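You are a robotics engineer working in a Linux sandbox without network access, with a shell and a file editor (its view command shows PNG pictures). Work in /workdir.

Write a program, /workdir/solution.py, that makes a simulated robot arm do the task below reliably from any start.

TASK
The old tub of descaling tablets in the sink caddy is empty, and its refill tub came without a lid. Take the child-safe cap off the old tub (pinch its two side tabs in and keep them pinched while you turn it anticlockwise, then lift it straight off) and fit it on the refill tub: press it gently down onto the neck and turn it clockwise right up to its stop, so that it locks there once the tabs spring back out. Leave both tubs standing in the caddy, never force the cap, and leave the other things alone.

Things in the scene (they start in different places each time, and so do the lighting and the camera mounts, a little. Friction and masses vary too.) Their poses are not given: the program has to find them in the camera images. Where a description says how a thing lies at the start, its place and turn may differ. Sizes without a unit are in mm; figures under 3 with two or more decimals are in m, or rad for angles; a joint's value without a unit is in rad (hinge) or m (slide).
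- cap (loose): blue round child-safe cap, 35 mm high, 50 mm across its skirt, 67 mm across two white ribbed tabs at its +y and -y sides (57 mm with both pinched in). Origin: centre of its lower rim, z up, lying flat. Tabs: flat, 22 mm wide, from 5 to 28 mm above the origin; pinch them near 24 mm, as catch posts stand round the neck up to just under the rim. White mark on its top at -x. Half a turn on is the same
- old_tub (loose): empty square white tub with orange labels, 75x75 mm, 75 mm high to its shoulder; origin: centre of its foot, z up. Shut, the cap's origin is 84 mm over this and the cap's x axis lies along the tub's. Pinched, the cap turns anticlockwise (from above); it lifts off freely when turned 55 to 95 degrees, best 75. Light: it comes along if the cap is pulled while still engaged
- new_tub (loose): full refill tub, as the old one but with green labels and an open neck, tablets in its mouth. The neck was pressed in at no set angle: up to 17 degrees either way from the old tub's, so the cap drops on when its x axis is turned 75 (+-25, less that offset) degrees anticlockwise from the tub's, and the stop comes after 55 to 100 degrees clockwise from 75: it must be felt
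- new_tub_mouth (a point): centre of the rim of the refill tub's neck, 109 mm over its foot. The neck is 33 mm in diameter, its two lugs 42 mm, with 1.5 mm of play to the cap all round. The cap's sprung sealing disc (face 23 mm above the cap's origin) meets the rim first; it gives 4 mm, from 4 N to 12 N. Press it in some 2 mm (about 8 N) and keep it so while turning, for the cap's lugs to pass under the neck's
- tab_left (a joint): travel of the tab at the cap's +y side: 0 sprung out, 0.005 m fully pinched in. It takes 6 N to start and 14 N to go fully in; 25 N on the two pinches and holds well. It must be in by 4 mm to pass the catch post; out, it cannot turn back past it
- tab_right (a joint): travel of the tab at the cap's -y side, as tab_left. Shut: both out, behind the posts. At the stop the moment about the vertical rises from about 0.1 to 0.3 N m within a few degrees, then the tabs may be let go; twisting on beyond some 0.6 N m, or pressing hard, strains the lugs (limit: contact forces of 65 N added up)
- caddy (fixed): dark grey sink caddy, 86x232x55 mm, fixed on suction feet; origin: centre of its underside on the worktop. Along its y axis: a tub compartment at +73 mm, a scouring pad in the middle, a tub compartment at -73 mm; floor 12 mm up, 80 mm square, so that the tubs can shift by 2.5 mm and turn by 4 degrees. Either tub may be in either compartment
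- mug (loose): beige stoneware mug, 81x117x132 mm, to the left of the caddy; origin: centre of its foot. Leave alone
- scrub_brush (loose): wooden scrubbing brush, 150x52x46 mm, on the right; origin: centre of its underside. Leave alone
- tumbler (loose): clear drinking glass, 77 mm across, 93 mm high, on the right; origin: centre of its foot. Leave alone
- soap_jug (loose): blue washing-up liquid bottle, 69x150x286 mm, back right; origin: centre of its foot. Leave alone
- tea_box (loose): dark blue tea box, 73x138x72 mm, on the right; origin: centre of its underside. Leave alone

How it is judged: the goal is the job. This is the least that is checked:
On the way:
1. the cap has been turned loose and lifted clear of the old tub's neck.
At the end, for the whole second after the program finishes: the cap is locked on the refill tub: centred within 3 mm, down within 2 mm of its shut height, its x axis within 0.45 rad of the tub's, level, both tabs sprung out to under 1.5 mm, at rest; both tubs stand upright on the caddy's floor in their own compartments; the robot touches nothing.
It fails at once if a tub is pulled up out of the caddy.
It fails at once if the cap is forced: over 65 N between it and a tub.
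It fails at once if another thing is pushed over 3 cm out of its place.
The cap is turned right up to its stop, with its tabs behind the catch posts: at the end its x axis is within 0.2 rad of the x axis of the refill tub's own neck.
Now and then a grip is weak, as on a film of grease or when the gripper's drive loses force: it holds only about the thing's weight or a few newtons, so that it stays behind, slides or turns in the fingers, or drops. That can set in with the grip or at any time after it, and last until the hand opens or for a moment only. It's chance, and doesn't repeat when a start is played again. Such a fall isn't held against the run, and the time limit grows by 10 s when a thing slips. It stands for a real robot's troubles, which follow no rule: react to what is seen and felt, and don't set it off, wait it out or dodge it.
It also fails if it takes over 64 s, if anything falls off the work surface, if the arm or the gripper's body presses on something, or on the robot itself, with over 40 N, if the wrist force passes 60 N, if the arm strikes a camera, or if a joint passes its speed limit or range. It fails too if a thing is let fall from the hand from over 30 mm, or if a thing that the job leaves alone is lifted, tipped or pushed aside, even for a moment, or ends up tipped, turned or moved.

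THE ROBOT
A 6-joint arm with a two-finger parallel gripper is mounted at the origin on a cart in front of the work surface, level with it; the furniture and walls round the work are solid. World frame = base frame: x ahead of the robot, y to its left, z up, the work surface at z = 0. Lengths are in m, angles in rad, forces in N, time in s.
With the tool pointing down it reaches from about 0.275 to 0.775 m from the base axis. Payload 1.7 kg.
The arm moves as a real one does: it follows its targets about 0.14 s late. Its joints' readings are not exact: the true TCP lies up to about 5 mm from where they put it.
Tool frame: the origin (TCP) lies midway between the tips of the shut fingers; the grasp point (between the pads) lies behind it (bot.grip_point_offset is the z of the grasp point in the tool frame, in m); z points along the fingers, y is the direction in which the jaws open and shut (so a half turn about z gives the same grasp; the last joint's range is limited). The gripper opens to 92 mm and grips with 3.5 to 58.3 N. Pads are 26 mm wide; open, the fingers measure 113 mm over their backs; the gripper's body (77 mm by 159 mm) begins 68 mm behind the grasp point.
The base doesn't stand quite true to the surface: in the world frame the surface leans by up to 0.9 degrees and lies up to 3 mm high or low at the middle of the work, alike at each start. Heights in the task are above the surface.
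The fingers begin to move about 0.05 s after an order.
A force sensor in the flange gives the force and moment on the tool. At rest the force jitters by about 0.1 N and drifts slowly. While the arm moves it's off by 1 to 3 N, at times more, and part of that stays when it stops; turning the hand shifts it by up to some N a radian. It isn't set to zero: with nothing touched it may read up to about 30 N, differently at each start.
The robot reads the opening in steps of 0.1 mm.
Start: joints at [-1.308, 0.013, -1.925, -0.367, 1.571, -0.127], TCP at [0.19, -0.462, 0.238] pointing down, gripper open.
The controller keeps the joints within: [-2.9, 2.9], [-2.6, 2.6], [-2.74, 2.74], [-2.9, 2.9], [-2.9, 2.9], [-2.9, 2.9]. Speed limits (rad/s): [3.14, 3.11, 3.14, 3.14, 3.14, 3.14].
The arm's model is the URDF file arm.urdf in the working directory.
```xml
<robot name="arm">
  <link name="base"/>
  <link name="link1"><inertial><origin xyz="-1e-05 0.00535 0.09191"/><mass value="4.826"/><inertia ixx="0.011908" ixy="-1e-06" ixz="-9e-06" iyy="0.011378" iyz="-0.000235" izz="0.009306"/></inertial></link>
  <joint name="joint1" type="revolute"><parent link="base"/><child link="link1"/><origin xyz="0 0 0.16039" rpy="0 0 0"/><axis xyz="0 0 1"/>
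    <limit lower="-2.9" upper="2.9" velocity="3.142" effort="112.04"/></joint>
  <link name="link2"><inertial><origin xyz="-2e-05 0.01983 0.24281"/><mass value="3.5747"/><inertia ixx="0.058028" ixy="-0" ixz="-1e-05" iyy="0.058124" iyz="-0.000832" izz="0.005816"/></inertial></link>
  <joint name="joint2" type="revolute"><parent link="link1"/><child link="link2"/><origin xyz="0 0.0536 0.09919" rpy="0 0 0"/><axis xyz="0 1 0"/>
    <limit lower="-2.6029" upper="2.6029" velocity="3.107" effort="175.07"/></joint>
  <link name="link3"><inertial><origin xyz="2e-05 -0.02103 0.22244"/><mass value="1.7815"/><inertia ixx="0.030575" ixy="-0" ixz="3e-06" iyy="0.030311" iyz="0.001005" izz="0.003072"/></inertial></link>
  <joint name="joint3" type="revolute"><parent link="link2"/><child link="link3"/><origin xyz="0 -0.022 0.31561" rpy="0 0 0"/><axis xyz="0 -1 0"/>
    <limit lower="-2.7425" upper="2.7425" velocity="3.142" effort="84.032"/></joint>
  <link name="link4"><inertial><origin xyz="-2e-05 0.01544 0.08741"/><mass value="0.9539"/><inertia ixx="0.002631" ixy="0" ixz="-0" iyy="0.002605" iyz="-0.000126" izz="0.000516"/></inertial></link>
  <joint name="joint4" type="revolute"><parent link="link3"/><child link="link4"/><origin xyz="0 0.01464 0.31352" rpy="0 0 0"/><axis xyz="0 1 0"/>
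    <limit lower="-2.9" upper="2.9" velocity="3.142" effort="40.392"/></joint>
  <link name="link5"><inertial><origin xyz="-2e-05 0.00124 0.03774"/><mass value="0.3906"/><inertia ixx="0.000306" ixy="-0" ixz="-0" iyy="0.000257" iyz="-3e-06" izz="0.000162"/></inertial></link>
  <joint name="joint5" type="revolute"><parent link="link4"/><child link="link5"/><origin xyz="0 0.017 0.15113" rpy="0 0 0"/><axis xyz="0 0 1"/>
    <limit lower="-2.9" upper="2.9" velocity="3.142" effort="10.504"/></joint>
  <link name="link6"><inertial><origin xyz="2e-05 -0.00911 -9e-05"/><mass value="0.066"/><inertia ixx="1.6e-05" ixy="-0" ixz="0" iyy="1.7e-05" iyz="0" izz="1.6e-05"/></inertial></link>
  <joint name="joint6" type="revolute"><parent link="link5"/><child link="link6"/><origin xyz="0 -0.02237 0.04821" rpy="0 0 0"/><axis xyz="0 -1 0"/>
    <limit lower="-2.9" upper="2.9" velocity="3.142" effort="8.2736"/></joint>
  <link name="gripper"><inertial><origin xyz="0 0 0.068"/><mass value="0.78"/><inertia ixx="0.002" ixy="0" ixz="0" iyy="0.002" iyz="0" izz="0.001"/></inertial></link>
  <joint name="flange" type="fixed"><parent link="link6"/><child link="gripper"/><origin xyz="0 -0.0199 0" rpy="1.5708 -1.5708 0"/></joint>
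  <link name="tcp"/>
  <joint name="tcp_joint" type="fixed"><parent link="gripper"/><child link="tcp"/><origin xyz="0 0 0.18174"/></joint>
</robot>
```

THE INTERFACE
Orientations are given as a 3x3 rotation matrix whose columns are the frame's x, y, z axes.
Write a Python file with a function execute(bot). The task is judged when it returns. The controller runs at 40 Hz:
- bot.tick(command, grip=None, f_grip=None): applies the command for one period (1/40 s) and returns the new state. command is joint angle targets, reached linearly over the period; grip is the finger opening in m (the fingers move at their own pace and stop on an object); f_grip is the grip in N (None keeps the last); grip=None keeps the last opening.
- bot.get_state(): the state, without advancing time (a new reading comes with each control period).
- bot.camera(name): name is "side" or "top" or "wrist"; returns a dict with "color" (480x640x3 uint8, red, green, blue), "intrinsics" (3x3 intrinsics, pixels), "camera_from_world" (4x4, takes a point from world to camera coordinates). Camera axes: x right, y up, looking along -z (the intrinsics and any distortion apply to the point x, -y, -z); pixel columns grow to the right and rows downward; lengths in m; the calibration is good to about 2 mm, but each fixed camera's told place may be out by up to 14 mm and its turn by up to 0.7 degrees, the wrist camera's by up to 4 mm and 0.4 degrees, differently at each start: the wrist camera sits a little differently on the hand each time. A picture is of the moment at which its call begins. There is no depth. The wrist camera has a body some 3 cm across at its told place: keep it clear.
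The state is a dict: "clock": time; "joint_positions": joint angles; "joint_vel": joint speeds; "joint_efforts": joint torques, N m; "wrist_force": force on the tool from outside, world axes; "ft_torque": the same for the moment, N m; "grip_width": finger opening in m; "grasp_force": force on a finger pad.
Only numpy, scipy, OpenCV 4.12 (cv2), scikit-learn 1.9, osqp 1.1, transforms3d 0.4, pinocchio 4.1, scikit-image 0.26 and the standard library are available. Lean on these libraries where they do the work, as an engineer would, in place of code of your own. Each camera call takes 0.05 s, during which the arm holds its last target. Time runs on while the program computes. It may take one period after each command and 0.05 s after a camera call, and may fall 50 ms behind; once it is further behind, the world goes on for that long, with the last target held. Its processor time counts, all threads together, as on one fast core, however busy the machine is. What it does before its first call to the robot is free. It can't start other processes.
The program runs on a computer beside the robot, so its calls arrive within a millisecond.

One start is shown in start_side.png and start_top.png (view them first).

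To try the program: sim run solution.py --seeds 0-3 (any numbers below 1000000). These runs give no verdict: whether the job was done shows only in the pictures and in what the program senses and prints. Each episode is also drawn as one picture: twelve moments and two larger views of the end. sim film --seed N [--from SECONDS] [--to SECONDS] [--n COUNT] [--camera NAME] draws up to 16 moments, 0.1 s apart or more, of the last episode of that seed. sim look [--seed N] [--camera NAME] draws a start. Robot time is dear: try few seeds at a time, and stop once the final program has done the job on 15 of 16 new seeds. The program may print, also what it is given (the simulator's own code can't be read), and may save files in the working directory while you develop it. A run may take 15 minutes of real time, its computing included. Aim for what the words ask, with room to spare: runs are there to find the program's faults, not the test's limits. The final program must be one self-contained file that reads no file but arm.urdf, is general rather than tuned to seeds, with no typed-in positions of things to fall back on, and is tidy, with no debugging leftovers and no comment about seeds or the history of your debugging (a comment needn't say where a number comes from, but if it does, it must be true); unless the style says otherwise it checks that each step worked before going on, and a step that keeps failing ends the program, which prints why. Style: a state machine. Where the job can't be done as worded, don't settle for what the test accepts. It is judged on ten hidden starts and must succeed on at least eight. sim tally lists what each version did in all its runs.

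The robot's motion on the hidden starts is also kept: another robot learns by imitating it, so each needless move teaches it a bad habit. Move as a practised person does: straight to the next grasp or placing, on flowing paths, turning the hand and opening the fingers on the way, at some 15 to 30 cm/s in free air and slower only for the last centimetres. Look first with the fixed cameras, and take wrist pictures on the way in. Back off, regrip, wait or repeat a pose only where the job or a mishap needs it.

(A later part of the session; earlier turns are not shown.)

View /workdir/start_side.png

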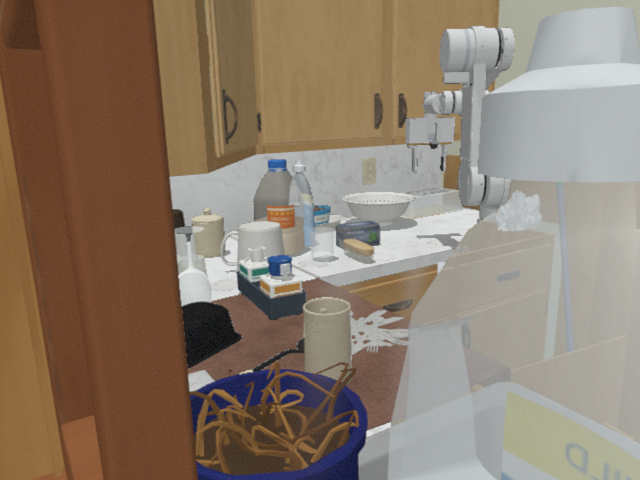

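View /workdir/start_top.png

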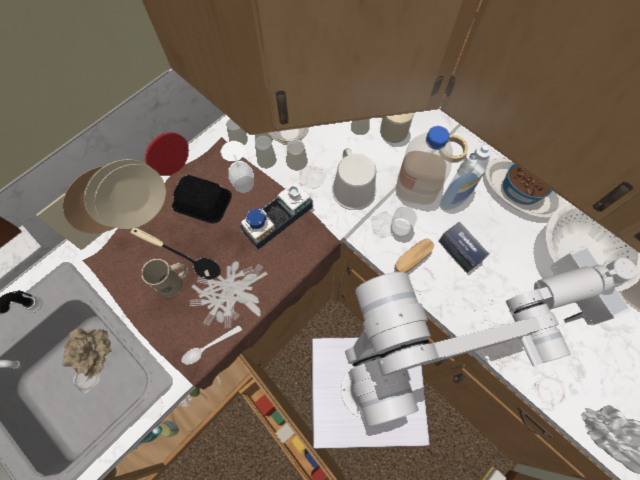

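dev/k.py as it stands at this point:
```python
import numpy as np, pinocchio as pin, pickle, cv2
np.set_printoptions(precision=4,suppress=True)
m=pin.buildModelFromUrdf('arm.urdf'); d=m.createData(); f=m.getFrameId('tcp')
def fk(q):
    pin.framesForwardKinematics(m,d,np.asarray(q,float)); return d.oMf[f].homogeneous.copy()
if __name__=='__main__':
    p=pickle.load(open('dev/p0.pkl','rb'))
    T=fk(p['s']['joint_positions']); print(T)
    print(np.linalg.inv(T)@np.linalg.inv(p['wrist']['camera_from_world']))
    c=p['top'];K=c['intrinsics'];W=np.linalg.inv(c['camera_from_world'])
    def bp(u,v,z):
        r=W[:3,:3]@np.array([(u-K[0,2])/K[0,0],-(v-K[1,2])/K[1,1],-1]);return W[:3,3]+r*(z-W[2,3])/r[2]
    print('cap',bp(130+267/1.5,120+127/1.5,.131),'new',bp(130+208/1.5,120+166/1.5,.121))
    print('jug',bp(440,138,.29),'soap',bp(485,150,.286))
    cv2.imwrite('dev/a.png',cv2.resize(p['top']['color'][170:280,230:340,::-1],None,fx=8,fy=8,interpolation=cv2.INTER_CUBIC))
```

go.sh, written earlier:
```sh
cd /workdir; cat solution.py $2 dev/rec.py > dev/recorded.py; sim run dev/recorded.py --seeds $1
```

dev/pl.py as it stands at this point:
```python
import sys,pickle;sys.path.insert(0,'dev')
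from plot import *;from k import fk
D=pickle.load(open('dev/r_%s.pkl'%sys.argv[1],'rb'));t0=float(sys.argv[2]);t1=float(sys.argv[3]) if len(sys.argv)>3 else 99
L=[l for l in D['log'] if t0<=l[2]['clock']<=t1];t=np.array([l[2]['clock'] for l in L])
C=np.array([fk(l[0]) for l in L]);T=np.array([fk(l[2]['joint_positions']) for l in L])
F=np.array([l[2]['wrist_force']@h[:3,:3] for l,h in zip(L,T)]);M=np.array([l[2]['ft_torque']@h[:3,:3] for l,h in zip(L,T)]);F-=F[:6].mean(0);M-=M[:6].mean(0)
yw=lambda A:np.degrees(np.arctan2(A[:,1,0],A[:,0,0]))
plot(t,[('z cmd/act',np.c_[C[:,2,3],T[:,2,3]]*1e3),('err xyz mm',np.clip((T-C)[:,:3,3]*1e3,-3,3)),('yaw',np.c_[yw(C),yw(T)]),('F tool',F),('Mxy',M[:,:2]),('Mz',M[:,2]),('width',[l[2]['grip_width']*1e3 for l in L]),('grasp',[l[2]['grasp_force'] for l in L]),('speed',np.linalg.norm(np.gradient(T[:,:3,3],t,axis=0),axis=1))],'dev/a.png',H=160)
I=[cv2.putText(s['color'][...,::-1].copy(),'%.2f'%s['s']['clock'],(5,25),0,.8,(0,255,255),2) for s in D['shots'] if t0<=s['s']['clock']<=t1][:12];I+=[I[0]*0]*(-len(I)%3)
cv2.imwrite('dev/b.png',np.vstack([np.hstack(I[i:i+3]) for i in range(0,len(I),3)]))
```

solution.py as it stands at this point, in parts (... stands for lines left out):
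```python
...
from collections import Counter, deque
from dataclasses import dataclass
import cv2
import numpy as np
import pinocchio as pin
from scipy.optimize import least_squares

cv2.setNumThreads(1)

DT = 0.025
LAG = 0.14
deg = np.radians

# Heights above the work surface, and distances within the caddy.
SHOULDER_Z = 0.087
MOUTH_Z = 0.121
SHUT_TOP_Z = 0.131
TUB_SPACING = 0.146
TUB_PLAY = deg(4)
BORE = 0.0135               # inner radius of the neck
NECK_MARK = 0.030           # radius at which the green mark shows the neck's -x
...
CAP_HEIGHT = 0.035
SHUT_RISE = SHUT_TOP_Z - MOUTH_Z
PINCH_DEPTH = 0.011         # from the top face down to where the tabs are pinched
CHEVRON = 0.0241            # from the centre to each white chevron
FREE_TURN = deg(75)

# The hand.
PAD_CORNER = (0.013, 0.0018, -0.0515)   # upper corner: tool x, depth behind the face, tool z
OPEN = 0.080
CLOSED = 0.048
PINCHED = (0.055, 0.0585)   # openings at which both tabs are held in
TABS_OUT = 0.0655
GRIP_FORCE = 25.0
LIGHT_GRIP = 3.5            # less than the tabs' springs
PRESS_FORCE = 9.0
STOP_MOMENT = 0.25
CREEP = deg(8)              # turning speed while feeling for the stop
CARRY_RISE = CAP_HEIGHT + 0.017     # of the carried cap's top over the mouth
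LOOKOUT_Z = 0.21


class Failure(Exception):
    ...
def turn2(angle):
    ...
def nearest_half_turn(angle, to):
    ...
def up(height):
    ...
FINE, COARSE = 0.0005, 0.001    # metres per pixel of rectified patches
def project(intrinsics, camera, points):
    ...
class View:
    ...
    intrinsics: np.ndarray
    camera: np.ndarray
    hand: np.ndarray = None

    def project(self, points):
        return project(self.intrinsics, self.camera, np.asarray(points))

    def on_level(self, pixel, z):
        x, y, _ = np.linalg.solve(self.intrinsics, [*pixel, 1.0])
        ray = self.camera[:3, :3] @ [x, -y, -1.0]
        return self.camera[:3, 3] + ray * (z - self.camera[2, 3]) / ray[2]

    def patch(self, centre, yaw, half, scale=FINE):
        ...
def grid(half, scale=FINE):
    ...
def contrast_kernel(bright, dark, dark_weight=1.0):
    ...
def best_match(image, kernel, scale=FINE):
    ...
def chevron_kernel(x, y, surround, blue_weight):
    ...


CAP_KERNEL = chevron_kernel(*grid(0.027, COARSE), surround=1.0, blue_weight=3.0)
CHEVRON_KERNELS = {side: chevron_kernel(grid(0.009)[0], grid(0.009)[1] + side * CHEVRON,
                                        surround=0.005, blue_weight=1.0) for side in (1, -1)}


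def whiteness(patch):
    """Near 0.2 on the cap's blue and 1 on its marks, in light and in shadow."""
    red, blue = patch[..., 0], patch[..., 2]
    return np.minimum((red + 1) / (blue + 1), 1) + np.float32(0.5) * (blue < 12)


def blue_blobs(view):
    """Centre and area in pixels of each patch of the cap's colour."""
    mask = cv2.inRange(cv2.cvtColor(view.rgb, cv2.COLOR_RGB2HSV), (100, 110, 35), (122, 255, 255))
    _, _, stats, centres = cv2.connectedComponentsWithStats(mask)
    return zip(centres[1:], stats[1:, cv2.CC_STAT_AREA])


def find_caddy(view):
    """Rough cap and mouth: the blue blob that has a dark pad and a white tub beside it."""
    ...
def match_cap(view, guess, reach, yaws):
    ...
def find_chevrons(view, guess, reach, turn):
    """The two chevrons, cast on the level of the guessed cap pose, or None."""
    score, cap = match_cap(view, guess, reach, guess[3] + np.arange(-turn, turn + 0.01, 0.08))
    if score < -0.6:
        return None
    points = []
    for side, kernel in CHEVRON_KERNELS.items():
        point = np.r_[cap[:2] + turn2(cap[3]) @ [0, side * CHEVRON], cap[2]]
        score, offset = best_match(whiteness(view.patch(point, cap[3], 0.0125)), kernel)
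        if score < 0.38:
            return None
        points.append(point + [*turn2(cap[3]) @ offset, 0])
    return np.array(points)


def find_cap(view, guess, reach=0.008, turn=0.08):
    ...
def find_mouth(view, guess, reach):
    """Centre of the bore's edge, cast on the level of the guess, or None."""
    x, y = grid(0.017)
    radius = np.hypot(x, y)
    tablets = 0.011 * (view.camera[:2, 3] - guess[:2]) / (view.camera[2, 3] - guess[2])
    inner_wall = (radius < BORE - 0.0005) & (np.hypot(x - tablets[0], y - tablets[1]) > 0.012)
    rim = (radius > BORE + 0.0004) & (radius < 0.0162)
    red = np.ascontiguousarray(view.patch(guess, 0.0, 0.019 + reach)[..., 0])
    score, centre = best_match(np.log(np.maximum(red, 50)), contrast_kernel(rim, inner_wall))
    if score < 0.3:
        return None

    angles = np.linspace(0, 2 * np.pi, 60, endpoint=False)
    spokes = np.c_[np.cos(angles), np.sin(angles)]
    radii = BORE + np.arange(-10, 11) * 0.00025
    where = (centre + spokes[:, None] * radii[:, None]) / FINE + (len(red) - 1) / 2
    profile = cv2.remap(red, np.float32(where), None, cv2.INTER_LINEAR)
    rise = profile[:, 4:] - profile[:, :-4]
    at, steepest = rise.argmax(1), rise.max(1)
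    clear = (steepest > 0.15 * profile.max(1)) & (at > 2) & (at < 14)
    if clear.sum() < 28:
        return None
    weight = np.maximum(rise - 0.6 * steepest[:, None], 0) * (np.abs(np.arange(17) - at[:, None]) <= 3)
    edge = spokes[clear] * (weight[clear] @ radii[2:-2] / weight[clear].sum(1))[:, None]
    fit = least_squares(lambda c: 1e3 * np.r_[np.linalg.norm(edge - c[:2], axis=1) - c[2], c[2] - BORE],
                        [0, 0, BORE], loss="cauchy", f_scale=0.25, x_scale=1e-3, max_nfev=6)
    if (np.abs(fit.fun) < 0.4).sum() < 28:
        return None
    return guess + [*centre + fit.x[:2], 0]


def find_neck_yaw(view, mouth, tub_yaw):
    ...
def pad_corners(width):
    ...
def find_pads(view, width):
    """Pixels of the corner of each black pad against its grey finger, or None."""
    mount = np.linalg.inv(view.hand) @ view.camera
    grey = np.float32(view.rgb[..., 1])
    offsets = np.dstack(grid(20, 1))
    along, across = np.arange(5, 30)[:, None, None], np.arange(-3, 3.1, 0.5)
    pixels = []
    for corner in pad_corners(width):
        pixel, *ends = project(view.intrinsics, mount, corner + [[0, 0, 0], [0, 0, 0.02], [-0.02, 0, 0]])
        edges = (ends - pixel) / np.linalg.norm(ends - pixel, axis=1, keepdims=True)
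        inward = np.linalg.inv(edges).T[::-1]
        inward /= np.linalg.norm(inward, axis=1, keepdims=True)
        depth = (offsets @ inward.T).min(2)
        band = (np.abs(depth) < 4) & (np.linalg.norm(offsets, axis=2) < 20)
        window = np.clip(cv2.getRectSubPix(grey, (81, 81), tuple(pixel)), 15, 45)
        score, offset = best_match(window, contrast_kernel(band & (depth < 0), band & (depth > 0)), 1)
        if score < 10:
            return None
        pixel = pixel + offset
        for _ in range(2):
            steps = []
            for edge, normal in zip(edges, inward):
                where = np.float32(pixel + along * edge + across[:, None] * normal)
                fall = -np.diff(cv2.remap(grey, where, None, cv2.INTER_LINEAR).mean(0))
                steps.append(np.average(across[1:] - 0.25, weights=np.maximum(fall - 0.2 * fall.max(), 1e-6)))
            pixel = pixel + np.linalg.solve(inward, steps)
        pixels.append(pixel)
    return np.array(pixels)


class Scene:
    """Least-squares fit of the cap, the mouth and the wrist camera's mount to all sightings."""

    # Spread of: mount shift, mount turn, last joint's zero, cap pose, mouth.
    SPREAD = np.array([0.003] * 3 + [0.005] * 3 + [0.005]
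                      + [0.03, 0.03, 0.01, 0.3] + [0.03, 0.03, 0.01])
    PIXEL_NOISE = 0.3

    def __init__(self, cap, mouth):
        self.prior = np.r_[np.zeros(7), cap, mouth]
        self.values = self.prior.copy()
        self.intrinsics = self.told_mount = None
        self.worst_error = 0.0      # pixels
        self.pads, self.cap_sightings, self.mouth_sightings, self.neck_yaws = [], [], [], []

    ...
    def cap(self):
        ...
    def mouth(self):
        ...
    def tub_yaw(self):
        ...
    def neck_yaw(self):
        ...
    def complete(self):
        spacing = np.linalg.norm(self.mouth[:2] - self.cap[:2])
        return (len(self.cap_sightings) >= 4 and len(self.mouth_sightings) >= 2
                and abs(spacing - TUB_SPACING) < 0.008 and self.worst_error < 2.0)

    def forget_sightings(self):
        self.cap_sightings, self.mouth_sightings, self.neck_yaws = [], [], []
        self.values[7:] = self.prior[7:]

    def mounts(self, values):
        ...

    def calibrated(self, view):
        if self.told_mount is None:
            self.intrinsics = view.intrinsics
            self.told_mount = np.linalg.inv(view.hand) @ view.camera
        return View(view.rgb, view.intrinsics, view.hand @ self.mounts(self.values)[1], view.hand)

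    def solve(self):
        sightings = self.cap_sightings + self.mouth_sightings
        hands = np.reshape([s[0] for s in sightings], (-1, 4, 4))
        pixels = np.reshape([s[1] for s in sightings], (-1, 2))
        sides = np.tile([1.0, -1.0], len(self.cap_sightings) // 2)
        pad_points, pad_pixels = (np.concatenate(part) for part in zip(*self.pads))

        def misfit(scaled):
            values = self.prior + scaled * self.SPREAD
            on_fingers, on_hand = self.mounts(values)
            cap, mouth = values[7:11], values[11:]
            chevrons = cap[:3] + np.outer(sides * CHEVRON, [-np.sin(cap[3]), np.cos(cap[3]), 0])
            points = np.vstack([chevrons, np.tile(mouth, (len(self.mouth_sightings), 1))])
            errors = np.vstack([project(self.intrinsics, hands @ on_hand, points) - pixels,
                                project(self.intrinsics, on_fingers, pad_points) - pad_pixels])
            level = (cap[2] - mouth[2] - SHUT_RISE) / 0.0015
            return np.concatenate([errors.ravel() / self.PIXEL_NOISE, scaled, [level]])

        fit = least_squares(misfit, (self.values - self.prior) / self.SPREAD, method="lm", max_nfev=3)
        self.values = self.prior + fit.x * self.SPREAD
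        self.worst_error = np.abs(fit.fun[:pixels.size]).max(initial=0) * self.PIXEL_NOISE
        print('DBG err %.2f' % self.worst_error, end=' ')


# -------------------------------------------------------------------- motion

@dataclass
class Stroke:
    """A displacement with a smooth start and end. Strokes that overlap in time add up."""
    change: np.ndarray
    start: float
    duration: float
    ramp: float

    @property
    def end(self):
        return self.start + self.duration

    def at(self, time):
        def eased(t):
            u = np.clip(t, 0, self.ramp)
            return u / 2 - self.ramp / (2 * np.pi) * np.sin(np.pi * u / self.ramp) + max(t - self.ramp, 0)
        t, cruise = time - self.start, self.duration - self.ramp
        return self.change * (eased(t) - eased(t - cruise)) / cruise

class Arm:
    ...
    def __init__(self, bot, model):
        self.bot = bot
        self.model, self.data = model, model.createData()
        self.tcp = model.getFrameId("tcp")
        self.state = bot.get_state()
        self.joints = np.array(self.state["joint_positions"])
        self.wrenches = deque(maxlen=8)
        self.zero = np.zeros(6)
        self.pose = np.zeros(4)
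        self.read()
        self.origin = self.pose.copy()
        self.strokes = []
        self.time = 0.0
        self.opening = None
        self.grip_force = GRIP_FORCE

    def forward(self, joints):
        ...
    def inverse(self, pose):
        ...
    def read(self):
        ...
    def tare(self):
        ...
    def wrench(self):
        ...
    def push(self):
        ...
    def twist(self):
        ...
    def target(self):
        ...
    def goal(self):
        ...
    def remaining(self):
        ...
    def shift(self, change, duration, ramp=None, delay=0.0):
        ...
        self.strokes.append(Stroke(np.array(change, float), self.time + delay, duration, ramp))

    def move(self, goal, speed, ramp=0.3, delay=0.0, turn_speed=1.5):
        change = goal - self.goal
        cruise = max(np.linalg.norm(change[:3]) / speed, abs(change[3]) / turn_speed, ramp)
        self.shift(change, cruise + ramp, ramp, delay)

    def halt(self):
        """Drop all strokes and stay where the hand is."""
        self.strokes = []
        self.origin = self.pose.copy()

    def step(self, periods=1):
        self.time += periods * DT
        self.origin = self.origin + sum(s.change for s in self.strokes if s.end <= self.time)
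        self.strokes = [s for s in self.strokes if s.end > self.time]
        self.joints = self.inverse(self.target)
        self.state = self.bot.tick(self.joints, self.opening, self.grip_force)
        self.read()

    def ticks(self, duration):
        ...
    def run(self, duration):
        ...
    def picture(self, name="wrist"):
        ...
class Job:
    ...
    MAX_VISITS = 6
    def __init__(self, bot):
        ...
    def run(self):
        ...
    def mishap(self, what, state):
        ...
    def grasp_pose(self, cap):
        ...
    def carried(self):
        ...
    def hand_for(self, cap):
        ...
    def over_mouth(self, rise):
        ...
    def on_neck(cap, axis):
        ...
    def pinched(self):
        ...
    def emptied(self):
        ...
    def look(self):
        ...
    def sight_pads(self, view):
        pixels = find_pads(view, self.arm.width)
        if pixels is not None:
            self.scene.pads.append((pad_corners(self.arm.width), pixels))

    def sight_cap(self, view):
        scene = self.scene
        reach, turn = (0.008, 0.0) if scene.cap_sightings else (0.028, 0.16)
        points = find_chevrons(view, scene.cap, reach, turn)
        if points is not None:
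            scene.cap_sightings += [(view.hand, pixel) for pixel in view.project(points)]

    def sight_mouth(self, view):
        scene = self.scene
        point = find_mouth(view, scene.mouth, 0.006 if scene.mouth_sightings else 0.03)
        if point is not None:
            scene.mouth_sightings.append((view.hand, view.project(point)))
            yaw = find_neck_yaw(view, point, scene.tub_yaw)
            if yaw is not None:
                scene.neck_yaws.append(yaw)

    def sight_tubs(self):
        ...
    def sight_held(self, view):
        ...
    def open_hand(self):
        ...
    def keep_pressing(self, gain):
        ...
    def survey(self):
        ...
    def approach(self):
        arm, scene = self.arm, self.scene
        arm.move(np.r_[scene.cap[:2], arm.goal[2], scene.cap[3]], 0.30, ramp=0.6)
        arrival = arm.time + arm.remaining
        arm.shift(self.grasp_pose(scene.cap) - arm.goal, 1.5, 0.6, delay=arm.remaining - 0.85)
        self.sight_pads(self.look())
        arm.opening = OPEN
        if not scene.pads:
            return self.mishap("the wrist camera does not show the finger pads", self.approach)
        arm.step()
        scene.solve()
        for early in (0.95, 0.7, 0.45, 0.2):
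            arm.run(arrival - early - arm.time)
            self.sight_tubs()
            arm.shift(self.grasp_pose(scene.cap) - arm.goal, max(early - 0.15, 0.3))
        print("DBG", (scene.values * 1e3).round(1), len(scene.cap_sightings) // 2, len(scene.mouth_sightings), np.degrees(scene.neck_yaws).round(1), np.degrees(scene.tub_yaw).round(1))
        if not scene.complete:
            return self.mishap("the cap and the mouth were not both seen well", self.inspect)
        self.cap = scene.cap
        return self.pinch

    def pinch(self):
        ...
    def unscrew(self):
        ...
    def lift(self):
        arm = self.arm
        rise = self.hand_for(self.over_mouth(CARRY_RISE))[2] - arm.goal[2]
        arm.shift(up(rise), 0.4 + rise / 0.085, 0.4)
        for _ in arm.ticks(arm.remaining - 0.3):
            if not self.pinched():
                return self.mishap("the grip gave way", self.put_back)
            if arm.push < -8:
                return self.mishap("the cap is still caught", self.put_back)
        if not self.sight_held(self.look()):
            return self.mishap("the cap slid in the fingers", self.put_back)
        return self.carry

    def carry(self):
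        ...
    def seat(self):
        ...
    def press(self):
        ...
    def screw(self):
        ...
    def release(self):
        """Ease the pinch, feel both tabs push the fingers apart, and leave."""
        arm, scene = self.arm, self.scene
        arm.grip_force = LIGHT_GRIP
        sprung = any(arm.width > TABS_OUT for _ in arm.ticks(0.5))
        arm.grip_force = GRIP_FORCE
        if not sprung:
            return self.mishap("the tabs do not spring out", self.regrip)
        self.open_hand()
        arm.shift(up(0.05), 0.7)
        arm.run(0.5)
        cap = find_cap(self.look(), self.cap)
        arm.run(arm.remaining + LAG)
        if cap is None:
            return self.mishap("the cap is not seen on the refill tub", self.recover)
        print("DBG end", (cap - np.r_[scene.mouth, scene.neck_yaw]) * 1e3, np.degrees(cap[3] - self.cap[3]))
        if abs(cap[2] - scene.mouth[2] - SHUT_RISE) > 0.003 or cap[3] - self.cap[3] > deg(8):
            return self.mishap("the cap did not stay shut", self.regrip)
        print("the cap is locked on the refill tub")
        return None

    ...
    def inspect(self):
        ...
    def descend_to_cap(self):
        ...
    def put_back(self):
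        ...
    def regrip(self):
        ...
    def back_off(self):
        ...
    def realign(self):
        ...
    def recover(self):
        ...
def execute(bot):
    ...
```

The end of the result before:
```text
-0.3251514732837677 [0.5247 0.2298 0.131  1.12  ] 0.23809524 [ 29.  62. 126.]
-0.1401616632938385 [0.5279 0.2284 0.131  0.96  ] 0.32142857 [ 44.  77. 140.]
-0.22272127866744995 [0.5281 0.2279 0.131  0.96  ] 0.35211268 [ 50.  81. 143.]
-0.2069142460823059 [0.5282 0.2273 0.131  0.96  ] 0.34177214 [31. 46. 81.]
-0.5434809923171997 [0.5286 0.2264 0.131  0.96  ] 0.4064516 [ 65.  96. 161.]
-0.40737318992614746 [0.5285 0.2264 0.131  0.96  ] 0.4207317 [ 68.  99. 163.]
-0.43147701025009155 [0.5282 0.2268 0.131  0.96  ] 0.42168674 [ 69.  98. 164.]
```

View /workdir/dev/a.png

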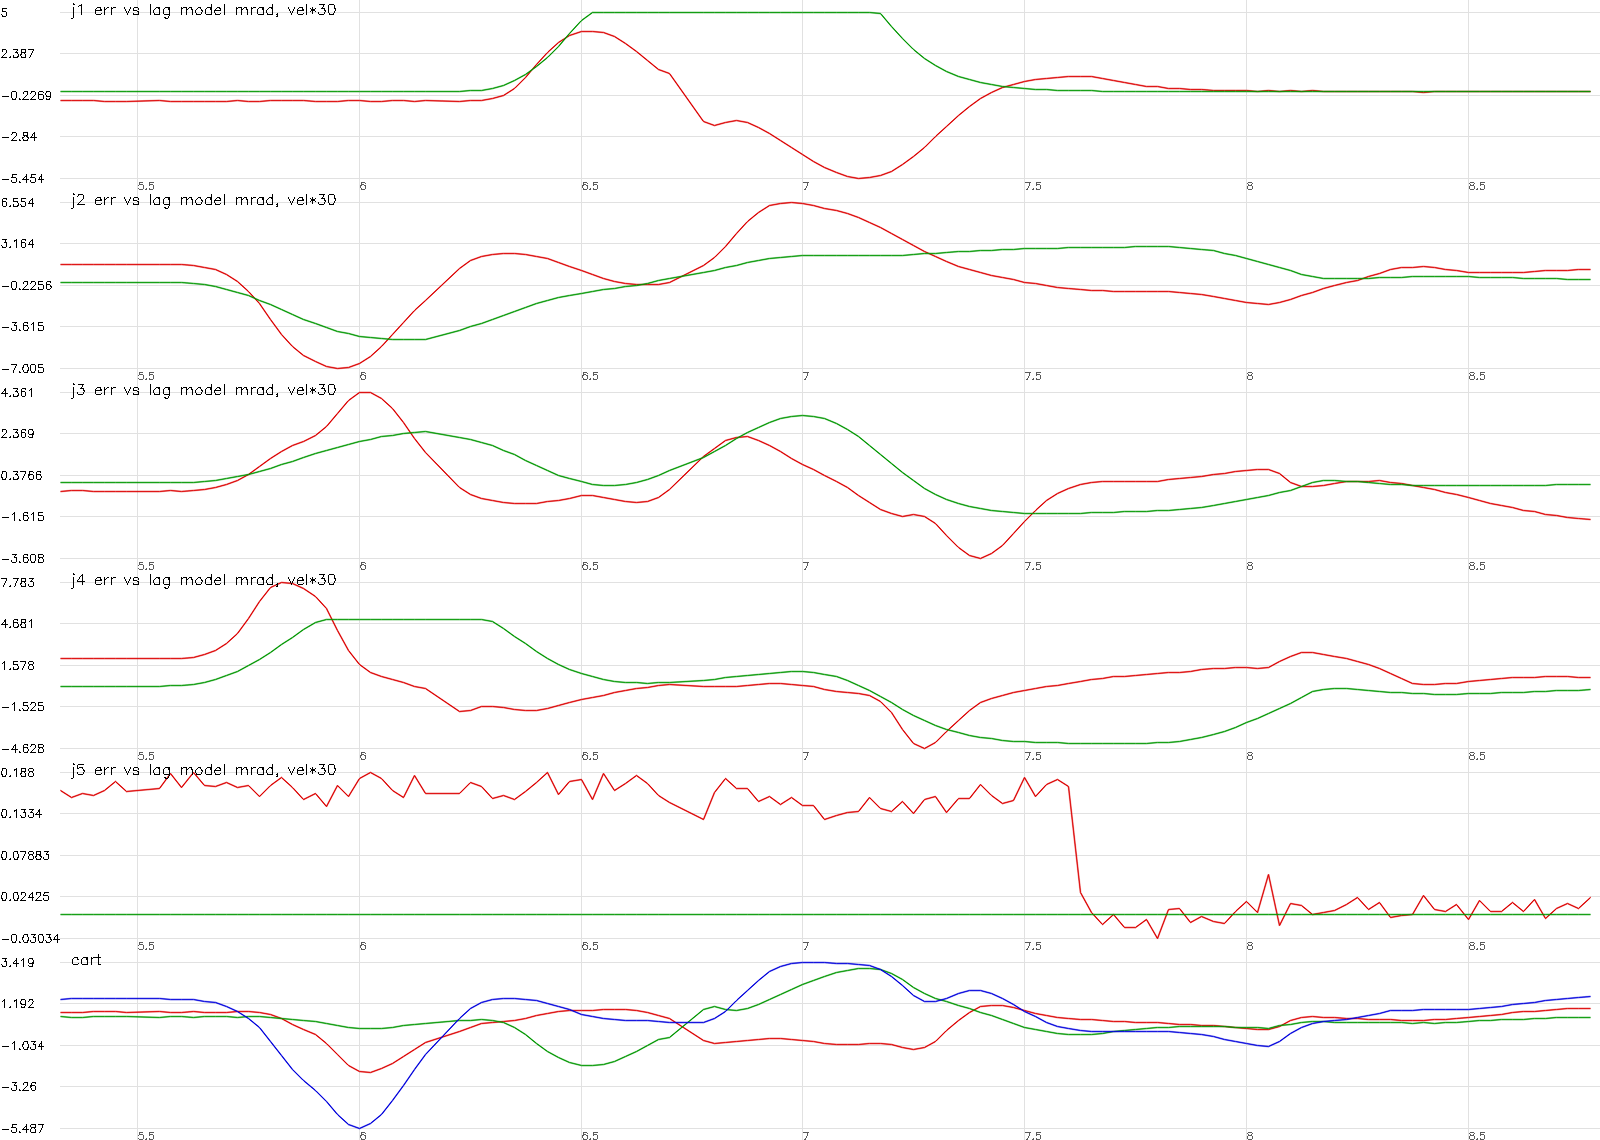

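```bash
cd /workdir; python - <<'E'
s=open('solution.py').read()
def rep(a,b):
    global s
    assert s.count(a)==1,(s.count(a),a);s=s.replace(a,b)
a=s.index('def whiteness');b=s.index('def blue_blobs')
s=s[:a]+'''def whiteness(patch):
    """0 on the cap's blue and 1 on its marks, in light, in shadow and in glare."""
    red, green, blue = cv2.split(patch + 1)
    ratio = np.where(blue > 12, red / blue, 1)
    bluish = ratio[(blue > 1.25 * green) & (ratio < 0.62)]
    base = np.median(bluish) if bluish.size else 0
    return np.float32(np.clip((ratio - base) / (1 - base), 0, 1))


'''+s[b:]
rep('''    def on_level(self''','''    def shows(self, centre, radius):
        """Whether the level disc lies within the picture."""
        rim = centre[:3] + radius * np.array([[1, 0, 0], [0, 1, 0], [-1, 0, 0], [0, -1, 0]])
        pixels = self.project(rim)
        return ((pixels > 2) & (pixels < np.array(self.rgb.shape[1::-1]) - 3)).all()

    def on_level(self''')
rep('''    if score < -0.6:
''','''    print("DBGS %.2f" % score, end=" ")
    if score < 0.1 or not view.shows(cap, 0.028):
''')
rep('''        if score < 0.38:
''','''        print("%.2f" % score, end=" ")
        if score < 0.4:
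''')
rep('''    if score < 0.3:
''','''    if score < 0.3 or not view.shows(guess + [*centre, 0], BORE + 0.003):
''')
rep('''        reach, turn = (0.008, 0.0) if scene.cap_sightings else (0.028, 0.16)
        points = find_chevrons(view, scene.cap, reach, turn)
        if points is not None:
            scene.cap_sightings += [(view.hand, pixel) for pixel in view.project(points)]
''','''        reach, turn = (0.008, 0.0) if len(scene.cap_sightings) > 1 else (0.028, 0.16)
        points = find_chevrons(view, scene.cap, reach, turn)
        if points is not None and abs(np.linalg.norm(points[0] - points[1]) - 2 * CHEVRON) < 0.003:
            scene.cap_sightings.append((view.hand, view.project(points)))
''')
rep("0.006 if scene.mouth_sightings else 0.03","0.006 if len(scene.mouth_sightings) > 1 else 0.03")
rep("len(self.cap_sightings) >= 4 and len(self.mouth_sightings) >= 2\n                and abs(spacing - TUB_SPACING) < 0.008 and self.worst_error < 2.0)","len(self.cap_sightings) > 1 and len(self.mouth_sightings) > 1\n                and abs(spacing - TUB_SPACING) < 0.008 and self.consistent)")
rep("        self.worst_error = 0.0      # pixels\n","        self.consistent = True\n")
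a=s.index('    def solve(self)');b=s.index('# -------------------------------------------------------------------- motion')
s=s[:a]+'''    def solve(self):
        """Fit all sightings, dropping one that the others of its kind contradict."""
        errors = self.fit()
        self.consistent = errors.max(initial=0) < self.STRAY
        if not self.consistent:
            worst, caps = errors.argmax(), len(self.cap_sightings)
            kind, index = (self.cap_sightings, worst) if worst < caps else (self.mouth_sightings, worst - caps)
            if len(kind) > 2:
                del kind[index]
                self.solve()

    def fit(self):
        """Returns the error in pixels of each cap sighting, then of each mouth sighting."""
        caps, mouths = len(self.cap_sightings), len(self.mouth_sightings)
        rows = [(hand, pixel) for hand, pixels in self.cap_sightings for pixel in pixels]
        rows += self.mouth_sightings
        hands = np.reshape([hand for hand, _ in rows], (-1, 4, 4))
        pixels = np.reshape([pixel for _, pixel in rows], (-1, 2))
        sides = np.tile([CHEVRON, -CHEVRON], caps)
        pad_points, pad_pixels = self.pads

        def misfit(scaled):
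            values = self.prior + scaled * self.SPREAD
            on_fingers, on_hand = self.mounts(values)
            cap, mouth = values[7:11], values[11:]
            chevrons = cap[:3] + np.outer(sides, [-np.sin(cap[3]), np.cos(cap[3]), 0])
            points = np.vstack([chevrons, np.tile(mouth, (mouths, 1))])
            errors = np.vstack([project(self.intrinsics, hands @ on_hand, points) - pixels,
                                project(self.intrinsics, on_fingers, pad_points) - pad_pixels])
            level = (cap[2] - mouth[2] - SHUT_RISE) / 0.0015
            return np.concatenate([errors.ravel() / self.PIXEL_NOISE, scaled, [level]])

        fit = least_squares(misfit, (self.values - self.prior) / self.SPREAD, method="lm", max_nfev=4)
        self.values = self.prior + fit.x * self.SPREAD
        errors = np.abs(fit.fun[:pixels.size]) * self.PIXEL_NOISE
        print('DBG err %.2f' % errors.max(initial=0), end=' ')
        return np.r_[errors[:4 * caps].reshape(-1, 4).max(1), errors[4 * caps:].reshape(-1, 2).max(1)]


'''+s[b:]
rep("    PIXEL_NOISE = 0.3\n","    PIXEL_NOISE = 0.3\n    STRAY = 1.5     # pixels\n")
rep("self.intrinsics = self.told_mount = None\n","self.intrinsics = self.told_mount = self.pads = None\n")
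rep("self.pads, self.cap_sightings, self.mouth_sightings, self.neck_yaws = [], [], [], []","self.cap_sightings, self.mouth_sightings, self.neck_yaws = [], [], []")
rep("self.scene.pads.append((pad_corners(self.arm.width), pixels))","self.scene.pads = pad_corners(self.arm.width), pixels")
rep("len(scene.cap_sightings) // 2","len(scene.cap_sightings)")
# release
a=s.index('        """Ease the pinch');b=s.index('        arm.shift(up(0.05), 0.7)')
s=s[:a]+'''        """Open slowly enough to feel the tabs follow the fingers out, and leave."""
        arm, scene = self.arm, self.scene
        followed = arm.width
        for opening in np.arange(arm.width, OPEN - 0.008, 0.0012):
            arm.opening = opening
            arm.step()
            if arm.state["grasp_force"] > 2:
                followed = arm.width
        print("DBG followed", followed)
        if followed < TABS_OUT:
            return self.mishap("the tabs do not spring out", self.regrip)
        self.open_hand()
'''+s[b:]
rep("TABS_OUT = 0.0655\n","TABS_OUT = 0.0645\n");rep("LIGHT_GRIP = 3.5            # less than the tabs' springs\n","")
rep("        self.grip_force = GRIP_FORCE\n","        self.slack = np.zeros(6)\n")
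rep("self.bot.tick(self.joints, self.opening, self.grip_force)","self.bot.tick(self.joints + self.slack, self.opening, GRIP_FORCE)\n        self.slack *= 1 - periods * DT / 0.5")
rep('''    def halt(self)''','''    def reverse(self):
        """Give the joints a fading lead against their friction, so that a reversal starts straight."""
        self.slack = REVERSAL_SLACK * np.sign(self.inverse(self.goal) - self.joints)

    def halt(self)''')
rep("LAG = 0.14\n","LAG = 0.14\nREVERSAL_SLACK = np.array([0, 0.006, 0.005, 0.005, 0, 0])\n")
rep('''0.4 + rise / 0.085, 0.4)
''','''0.4 + rise / 0.085, 0.4)
        arm.reverse()
''')
open('solution.py','w').write(s)
E
cat > dev/t9.py <<'E'
import sys,pickle,glob;sys.path.insert(0,'dev');sys.path.insert(0,'.')
import solution as S,numpy as np
from k import fk
np.set_printoptions(precision=2,suppress=True,linewidth=170)
class J(S.Job):
    def __init__(s):s.arm=type('A',(),{})()
V=lambda s:S.View(s['color'],s['intrinsics'],np.linalg.inv(s['camera_from_world']),fk(s['s']['joint_positions']))
for g in sys.argv[1:]:
    D=pickle.load(open('dev/r_%s.pkl'%g,'rb'))['shots'];p,th=S.find_caddy(V(D[0]))
    j=J();j.scene=sc=S.Scene([*p[:2],.131,th%np.pi-np.pi/2],[*p[:2]+.146*np.array([np.cos(th),np.sin(th)]),.121])
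    for s in D[1:9]:
        j.arm.width=s['s']['grip_width'];v=sc.calibrated(V(s))
        if not sc.pads:j.sight_pads(v);sc.solve();continue
        j.sight_cap(v);j.sight_mouth(v);sc.solve();print(len(sc.cap_sightings),len(sc.mouth_sightings))
    print(sc.values*1e3,np.degrees(sc.neck_yaws))
E
python dev/t9.py 02f4 573f 677f
```

```text
DBG err 0.00 DBGS 0.23 DBG err 0.00 0 0
DBGS 0.75 0.80 0.79 DBG err 0.01 1 1
DBGS 0.74 0.80 0.78 DBG err 0.17 2 2
DBGS 0.67 0.80 0.73 DBG err 0.19 3 3
DBGS 0.44 0.81 0.76 DBG err 0.18 4 3
DBGS 0.75 0.81 0.78 DBG err 0.18 5 3
DBGS 0.74 0.80 0.78 DBG err 0.19 6 3
[  1.05   2.35  -0.14   6.87   1.88  -3.66  -6.49 531.2  228.7  131.72 985.39 408.64 308.96 120.52] [50.89 51.41 51.88]
DBG err 0.00 DBGS 0.65 0.65 0.68 DBG err 0.01 1 0
DBGS 0.72 0.66 0.67 DBG err 0.03 2 1
DBGS 0.72 0.71 0.70 DBG err 0.10 3 2
DBGS 0.72 0.75 0.74 DBG err 0.32 4 3
DBGS 0.72 0.78 0.78 DBG err 0.30 5 4
DBGS 0.06 DBG err 0.30 5 4
DBGS 0.15 0.38 DBG err 0.30 5 4
[  3.27  -0.54  -0.7   -1.01   4.72   2.87  -2.15 563.63 175.35 131.78 342.95 513.11 311.73 121.13] [23.41 23.84 24.41 23.63]
DBG err 0.00 DBGS 0.68 0.70 0.75 DBG err 0.00 1 0
DBGS 0.75 0.72 0.74 DBG err 0.07 2 0
DBGS 0.72 0.72 0.72 DBG err 0.15 3 1
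DBGS 0.70 0.74 0.74 DBG err 0.14 4 2
DBGS 0.74 0.78 0.77 DBG err 0.18 5 3
DBGS 0.03 DBG err 0.18 5 3
DBGS 0.06 DBG err 0.18 5 3
[ -1.1   -0.29  -3.72   7.25   2.04  -1.52  -2.12 520.08 160.02 131.2  421.25 458.71 291.53 121.1 ] [37.31 37.63 37.04]
```

```bash
cd /workdir; sed -i 's/if score < 0.1 or not/if score < 0.25 or not/; s/        if score < 0.4:/        if score < 0.5:/' solution.py
cat >> dev/rec.py <<'E'
        A=Arm.__new__(Arm);A.model=pin.buildModelFromUrdf('arm.urdf');A.data=A.model.createData();A.tcp=A.model.getFrameId('tcp')
        P=np.array([A.forward(np.array(s['joint_positions']))[:3,3] for s in L]);w=np.array([s['grip_width'] for s in L]);i=np.argmax(w<.058)+20
        j=i+np.argmax(P[i:,2]>P[i,2]+.025);k=j-25;print('lift drift %.1f mm'%(1e3*np.linalg.norm(P[k:j,:2]-P[i-15,:2],axis=1).max()))
E
sh dev/go.sh 5-10 | sed 's/DBG err [0-9.]* //g'
```

```text
seed 5: ran (13.47 s)
  peaks (forces smoothed over 0.04 s; joint_speed as a share of its limit): {'wrist_N': 9.63, 'joint_speed': 0.41}
  printed:
     0.00 s  survey
     0.00 s  approach
    DBGS 0.73 0.71 0.75 DBGS 0.75 0.73 0.75 DBGS 0.80 0.81 0.79 DBGS 0.79 0.81 0.81 DBG [ -2.2  -1.4  -2.1   1.2   2.3   4.5  -1.8 369.3 263.1 130.6 718.2 466.5 156.  120.7] 4 3 [41.7 42.5 43.1] 42.2
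     3.05 s  pinch
    DBGS 0.78 0.82 0.82 DBG held [ 0.02  0.02 21.7  -1.37]
     4.05 s  unscrew
    DBGS 0.81 0.83 0.83 DBG held [ 0.12  0.05 21.66 -2.25]
     5.45 s  lift
    DBGS 0.82 0.83 0.83 DBG held [ 0.11  0.   21.59 -0.2 ]
     6.12 s  carry
    DBGS 0.78 0.82 0.82 DBG held [ 0.09  0.11 21.55 -3.76]
    DBG [ -2.2  -1.4  -2.1   1.2   2.3   4.5  -1.8 369.3 263.1 130.6 718.2 466.5 156.  120.7] 3 [41.7 42.5 43.1]
     6.78 s  seat
     8.07 s  press
    DBG pressed [1.02 0.18 0.5  0.05]
     8.50 s  screw
    DBG stop -1.2584235550220613
    10.90 s  release
    DBG followed 0.066924
    DBGS 0.77 0.82 0.80 DBG end [  1.65872415   0.52265846  10.98022162 -14.64524777] 0.41931266767870634
    the cap is locked on the refill tub
    gaps []
    dev/r_493d.pkl
    Mz peak 0.88
    lift drift 2.1 mm
seed 6: ran (15.57 s)
  peaks (forces smoothed over 0.04 s; joint_speed as a share of its limit): {'wrist_N': 9.79, 'joint_speed': 0.41}
  printed:
     0.00 s  survey
     0.00 s  approach
    DBGS 0.74 0.73 0.76 DBGS 0.76 0.72 0.74 DBGS 0.76 0.75 0.75 DBGS 0.77 0.77 0.77 DBG [  0.5  -1.6   2.4   0.9   1.7   1.1  -1.  516.2 293.7 131.6 201.6 546.2 150.  121.2] 4 4 [1.9 2.9 3.8 4.3] 11.8
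     3.33 s  pinch
    DBGS 0.71 0.76 0.76 DBG held [ 0.21  0.01 21.74  1.82]
     4.33 s  unscrew
             the cap does not turn freely
     5.67 s  regrip
    DBGS 0.47 0.77 0.78 DBG regrip [-0.2 -0.7  7.4  6.4]
     5.85 s  pinch
    DBGS 0.54 0.71 0.73 DBG held [  0.42   0.09  17.32 160.46]
     6.65 s  unscrew
    DBGS 0.74 0.75 0.76 DBG held [ -0.06   0.06  16.76 156.84]
     6.72 s  lift
    DBGS 0.75 0.76 0.77 DBG held [ -0.09   0.09  16.69 156.1 ]
     7.35 s  carry
    DBGS 0.72 0.75 0.76 DBG held [ -0.07   0.03  16.68 159.09]
    DBG [  0.5  -1.6   2.4   0.9   1.7   1.1  -1.  516.2 293.7 131.6 201.6 546.2 150.  121.2] 4 [1.9 2.9 3.8 4.3]
     8.00 s  seat
     9.30 s  press
    DBG pressed [1.02 0.18 0.42 0.05]
     9.72 s  screw
    DBG stop -8.747197042750857
    13.05 s  release
    DBG followed 0.06721
    DBGS 0.65 0.74 0.78 DBG end [   1.00474096    0.3158601    10.99985226 -112.05225759] 2.327075597715821
    the cap is locked on the refill tub
    gaps []
    dev/r_75b8.pkl
    Mz peak 0.54
    lift drift 1.0 mm
seed 7: ran (13.85 s)
  peaks (forces smoothed over 0.04 s; joint_speed as a share of its limit): {'wrist_N': 12.02, 'joint_speed': 0.41}
  printed:
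     0.00 s  survey
     0.00 s  approach
    DBGS 0.74 0.78 0.82 DBGS 0.80 0.78 0.80 DBGS 0.78 0.77 0.77 DBGS 0.74 0.75 0.76 DBG [  0.6   1.1   0.6   0.2   4.   -3.4  -2.  534.1 211.9 130.6 796.6 429.9 315.2 119.9] 4 3 [52.3 52.5 52.9] 45.2
     3.10 s  pinch
    DBGS 0.70 0.78 0.78 DBG held [ 0.96  0.14 22.45 -3.45]
     4.10 s  unscrew
    DBGS 0.70 0.77 0.78 DBG held [ 1.02  0.16 22.38 -3.19]
     5.47 s  lift
    DBGS 0.70 0.77 0.77 DBG held [ 1.    0.14 22.29 -2.94]
     6.15 s  carry
    DBGS 0.70 0.78 0.78 DBG held [ 1.    0.08 22.29 -0.54]
    DBG [ -0.1   1.1   0.1   7.    4.   -3.2  -3.8 534.9 212.5 131.1 799.3 430.7 315.5 120.4] 4 [52.3 52.5 52.9 54.5]
     6.80 s  seat
     8.10 s  press
    DBG pressed [0.95 0.54 0.55 0.02]
     8.53 s  screw
    DBG stop -4.098194754139789
    11.28 s  release
    DBG followed 0.066924
    DBGS 0.65 0.76 0.77 DBG end [  1.60634281   0.83012818  10.95475184 -35.70014078] 2.0527273593921134
    the cap is locked on the refill tub
    gaps []
    dev/r_4147.pkl
    Mz peak 0.45
    lift drift 1.9 mm
seed 8: ran (14.4 s)
  peaks (forces smoothed over 0.04 s; joint_speed as a share of its limit): {'wrist_N': 9.81, 'joint_speed': 0.41}
  printed:
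     0.00 s  survey
     0.00 s  approach
    DBGS 0.68 0.68 0.70 DBGS 0.67 0.66 0.68 DBGS 0.70 0.73 0.67 DBGS 0.78 0.82 0.82 DBG [  2.2   1.5   1.1  -7.9   5.6   0.1  -2.6 402.8 330.2 130.2 901.7 516.1 238.9 121.2] 4 3 [53.7 54.8 56.1] 51.2
     3.30 s  pinch
    DBGS 0.79 0.84 0.84 DBG held [  0.43   0.12  22.36 -11.23]
     4.30 s  unscrew
    DBGS 0.82 0.84 0.84 DBG held [  0.56   0.15  22.38 -10.51]
     5.67 s  lift
    DBGS 0.83 0.84 0.84 DBG held [ 0.55  0.12 22.33 -9.44]
     6.35 s  carry
    DBGS 0.80 0.84 0.84 DBG held [  0.54   0.2   22.28 -11.91]
    DBG [  2.2   1.5   1.1  -7.9   5.6   0.1  -2.6 402.8 330.2 130.2 901.7 516.1 238.9 121.2] 3 [53.7 54.8 56.1]
     7.00 s  seat
     8.30 s  press
    DBG pressed [0.91 0.28 0.21 0.03]
     8.75 s  screw
    DBG stop -6.598904308094532
    11.82 s  release
    DBG followed 0.066924
    DBGS 0.71 0.82 0.83 DBG end [  2.10875491   0.7447606   11.16157602 -75.25460209] 2.2871332194833074
    the cap is locked on the refill tub
    gaps []
    dev/r_f9ec.pkl
    Mz peak 0.46
    lift drift 2.0 mm
seed 9: stopped at 10.84 s: the arm or the gripper's body pressed on something with over 40 N (gripper body/arm wrist3 on corner_cabinet_c0) (10.84 s)
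  peaks (forces smoothed over 0.04 s; joint_speed as a share of its limit): {'wrist_N': 44.46, 'joint_speed': 0.41}
  printed:
     0.00 s  survey
     0.00 s  approach
    DBGS 0.62 0.65 0.67 DBGS 0.67 0.68 0.67 DBGS 0.67 0.69 0.67 DBGS 0.70 0.73 0.73 DBG [  0.8  -1.4   0.9  -2.8   5.2   1.2  -0.1 452.4 247.2 131.7 945.3 567.9 157.7 121.7] 4 1 [60.4] 52.2
             the cap and the mouth were not both seen well
     3.12 s  inspect
    DBGS 0.67 0.73 0.73 DBGS 0.71 0.75 0.73  4.65 s  pinch
    DBGS 0.70 0.75 0.74 DBG held [ 0.04 -0.19 23.1  -7.74]
     6.62 s  unscrew
    DBGS 0.73 0.77 0.77 DBG held [ 0.23 -0.17 23.32 -8.02]
     8.00 s  lift
    DBGS 0.71 0.76 0.77 DBG held [ 0.2  -0.21 23.26 -7.48]
     8.65 s  carry
    DBGS 0.68 0.75 0.73 DBG held [ 0.21 -0.13 23.17 -9.39]
    DBG [  1.1  -2.5   1.2  -6.   -2.6   2.2   6.3 452.9 245.9 130.1 937.9 569.  154.3 119.3] 3 [60.4 59.7]
     9.32 s  seat
             the cap landed on the edge of the neck
    10.10 s  realign
    gaps []
    dev/r_8c88.pkl
    Mz peak 2.53
    lift drift 2.0 mm
seed 10: ran (15.37 s)
  peaks (forces smoothed over 0.04 s; joint_speed as a share of its limit): {'wrist_N': 11.56, 'joint_speed': 0.41}
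  printed:
     0.00 s  survey
     0.00 s  approach
    DBGS 0.75 0.76 0.83 DBGS 0.81 0.77 0.82 DBGS 0.80 0.79 0.81 DBGS 0.77 0.79 0.81 DBG [  2.7   1.7  -2.2  -0.4  -1.3  -3.   -4.1 498.4 146.2 130.9 216.1 469.5 287.4 120.3] 4 2 [17.4 18. ] 11.6
     2.85 s  pinch
    DBGS 0.78 0.83 0.83 DBG held [ 0.23  0.11 21.96 -0.71]
     3.85 s  unscrew
             the cap does not turn freely
     4.72 s  regrip
    DBGS 0.70 0.83 0.83 DBG regrip [-0.   0.1  1.  42.2]
     4.90 s  pinch
    DBGS 0.77 0.83 0.83 DBG held [ 0.13  0.15 22.74  4.54]
     5.72 s  unscrew
    DBGS 0.77 0.83 0.83 DBG held [ 0.13  0.17 22.75  2.81]
     6.55 s  lift
    DBGS 0.77 0.83 0.83 DBG held [ 0.09  0.21 22.68  1.9 ]
     7.17 s  carry
    DBGS 0.77 0.83 0.83 DBG held [ 0.07  0.28 22.66  0.27]
    DBG [  2.3   1.8  -2.4   3.   -0.5  -3.1  -4.9 498.9 146.3 131.  216.8 470.2 287.2 121.1] 3 [17.4 18.  19.6]
     7.83 s  seat
     9.12 s  press
    DBG pressed [ 0.93  0.41 -0.11 -0.  ]
     9.60 s  screw
    DBG stop -7.614399436318933
    12.80 s  release
    DBG followed 0.066924
    DBGS 0.78 0.83 0.83 DBG end [  0.77024606   0.92381503  10.49945545 -61.16433408] 4.109941237000846
    the cap is locked on the refill tub
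    gaps []
    dev/r_2f27.pkl
    Mz peak 0.90
    lift drift 1.2 mm
seed 5 drawn, picture: /workdir/pics/film_16_5.png
seed 6 drawn, picture: /workdir/pics/film_16_6.png
seed 7 drawn, picture: /workdir/pics/film_16_7.png
seed 8 drawn, picture: /workdir/pics/film_16_8.png
seed 9 drawn, picture: /workdir/pics/film_16_9.png
seed 10 drawn, picture: /workdir/pics/film_16_10.png
6 run
```

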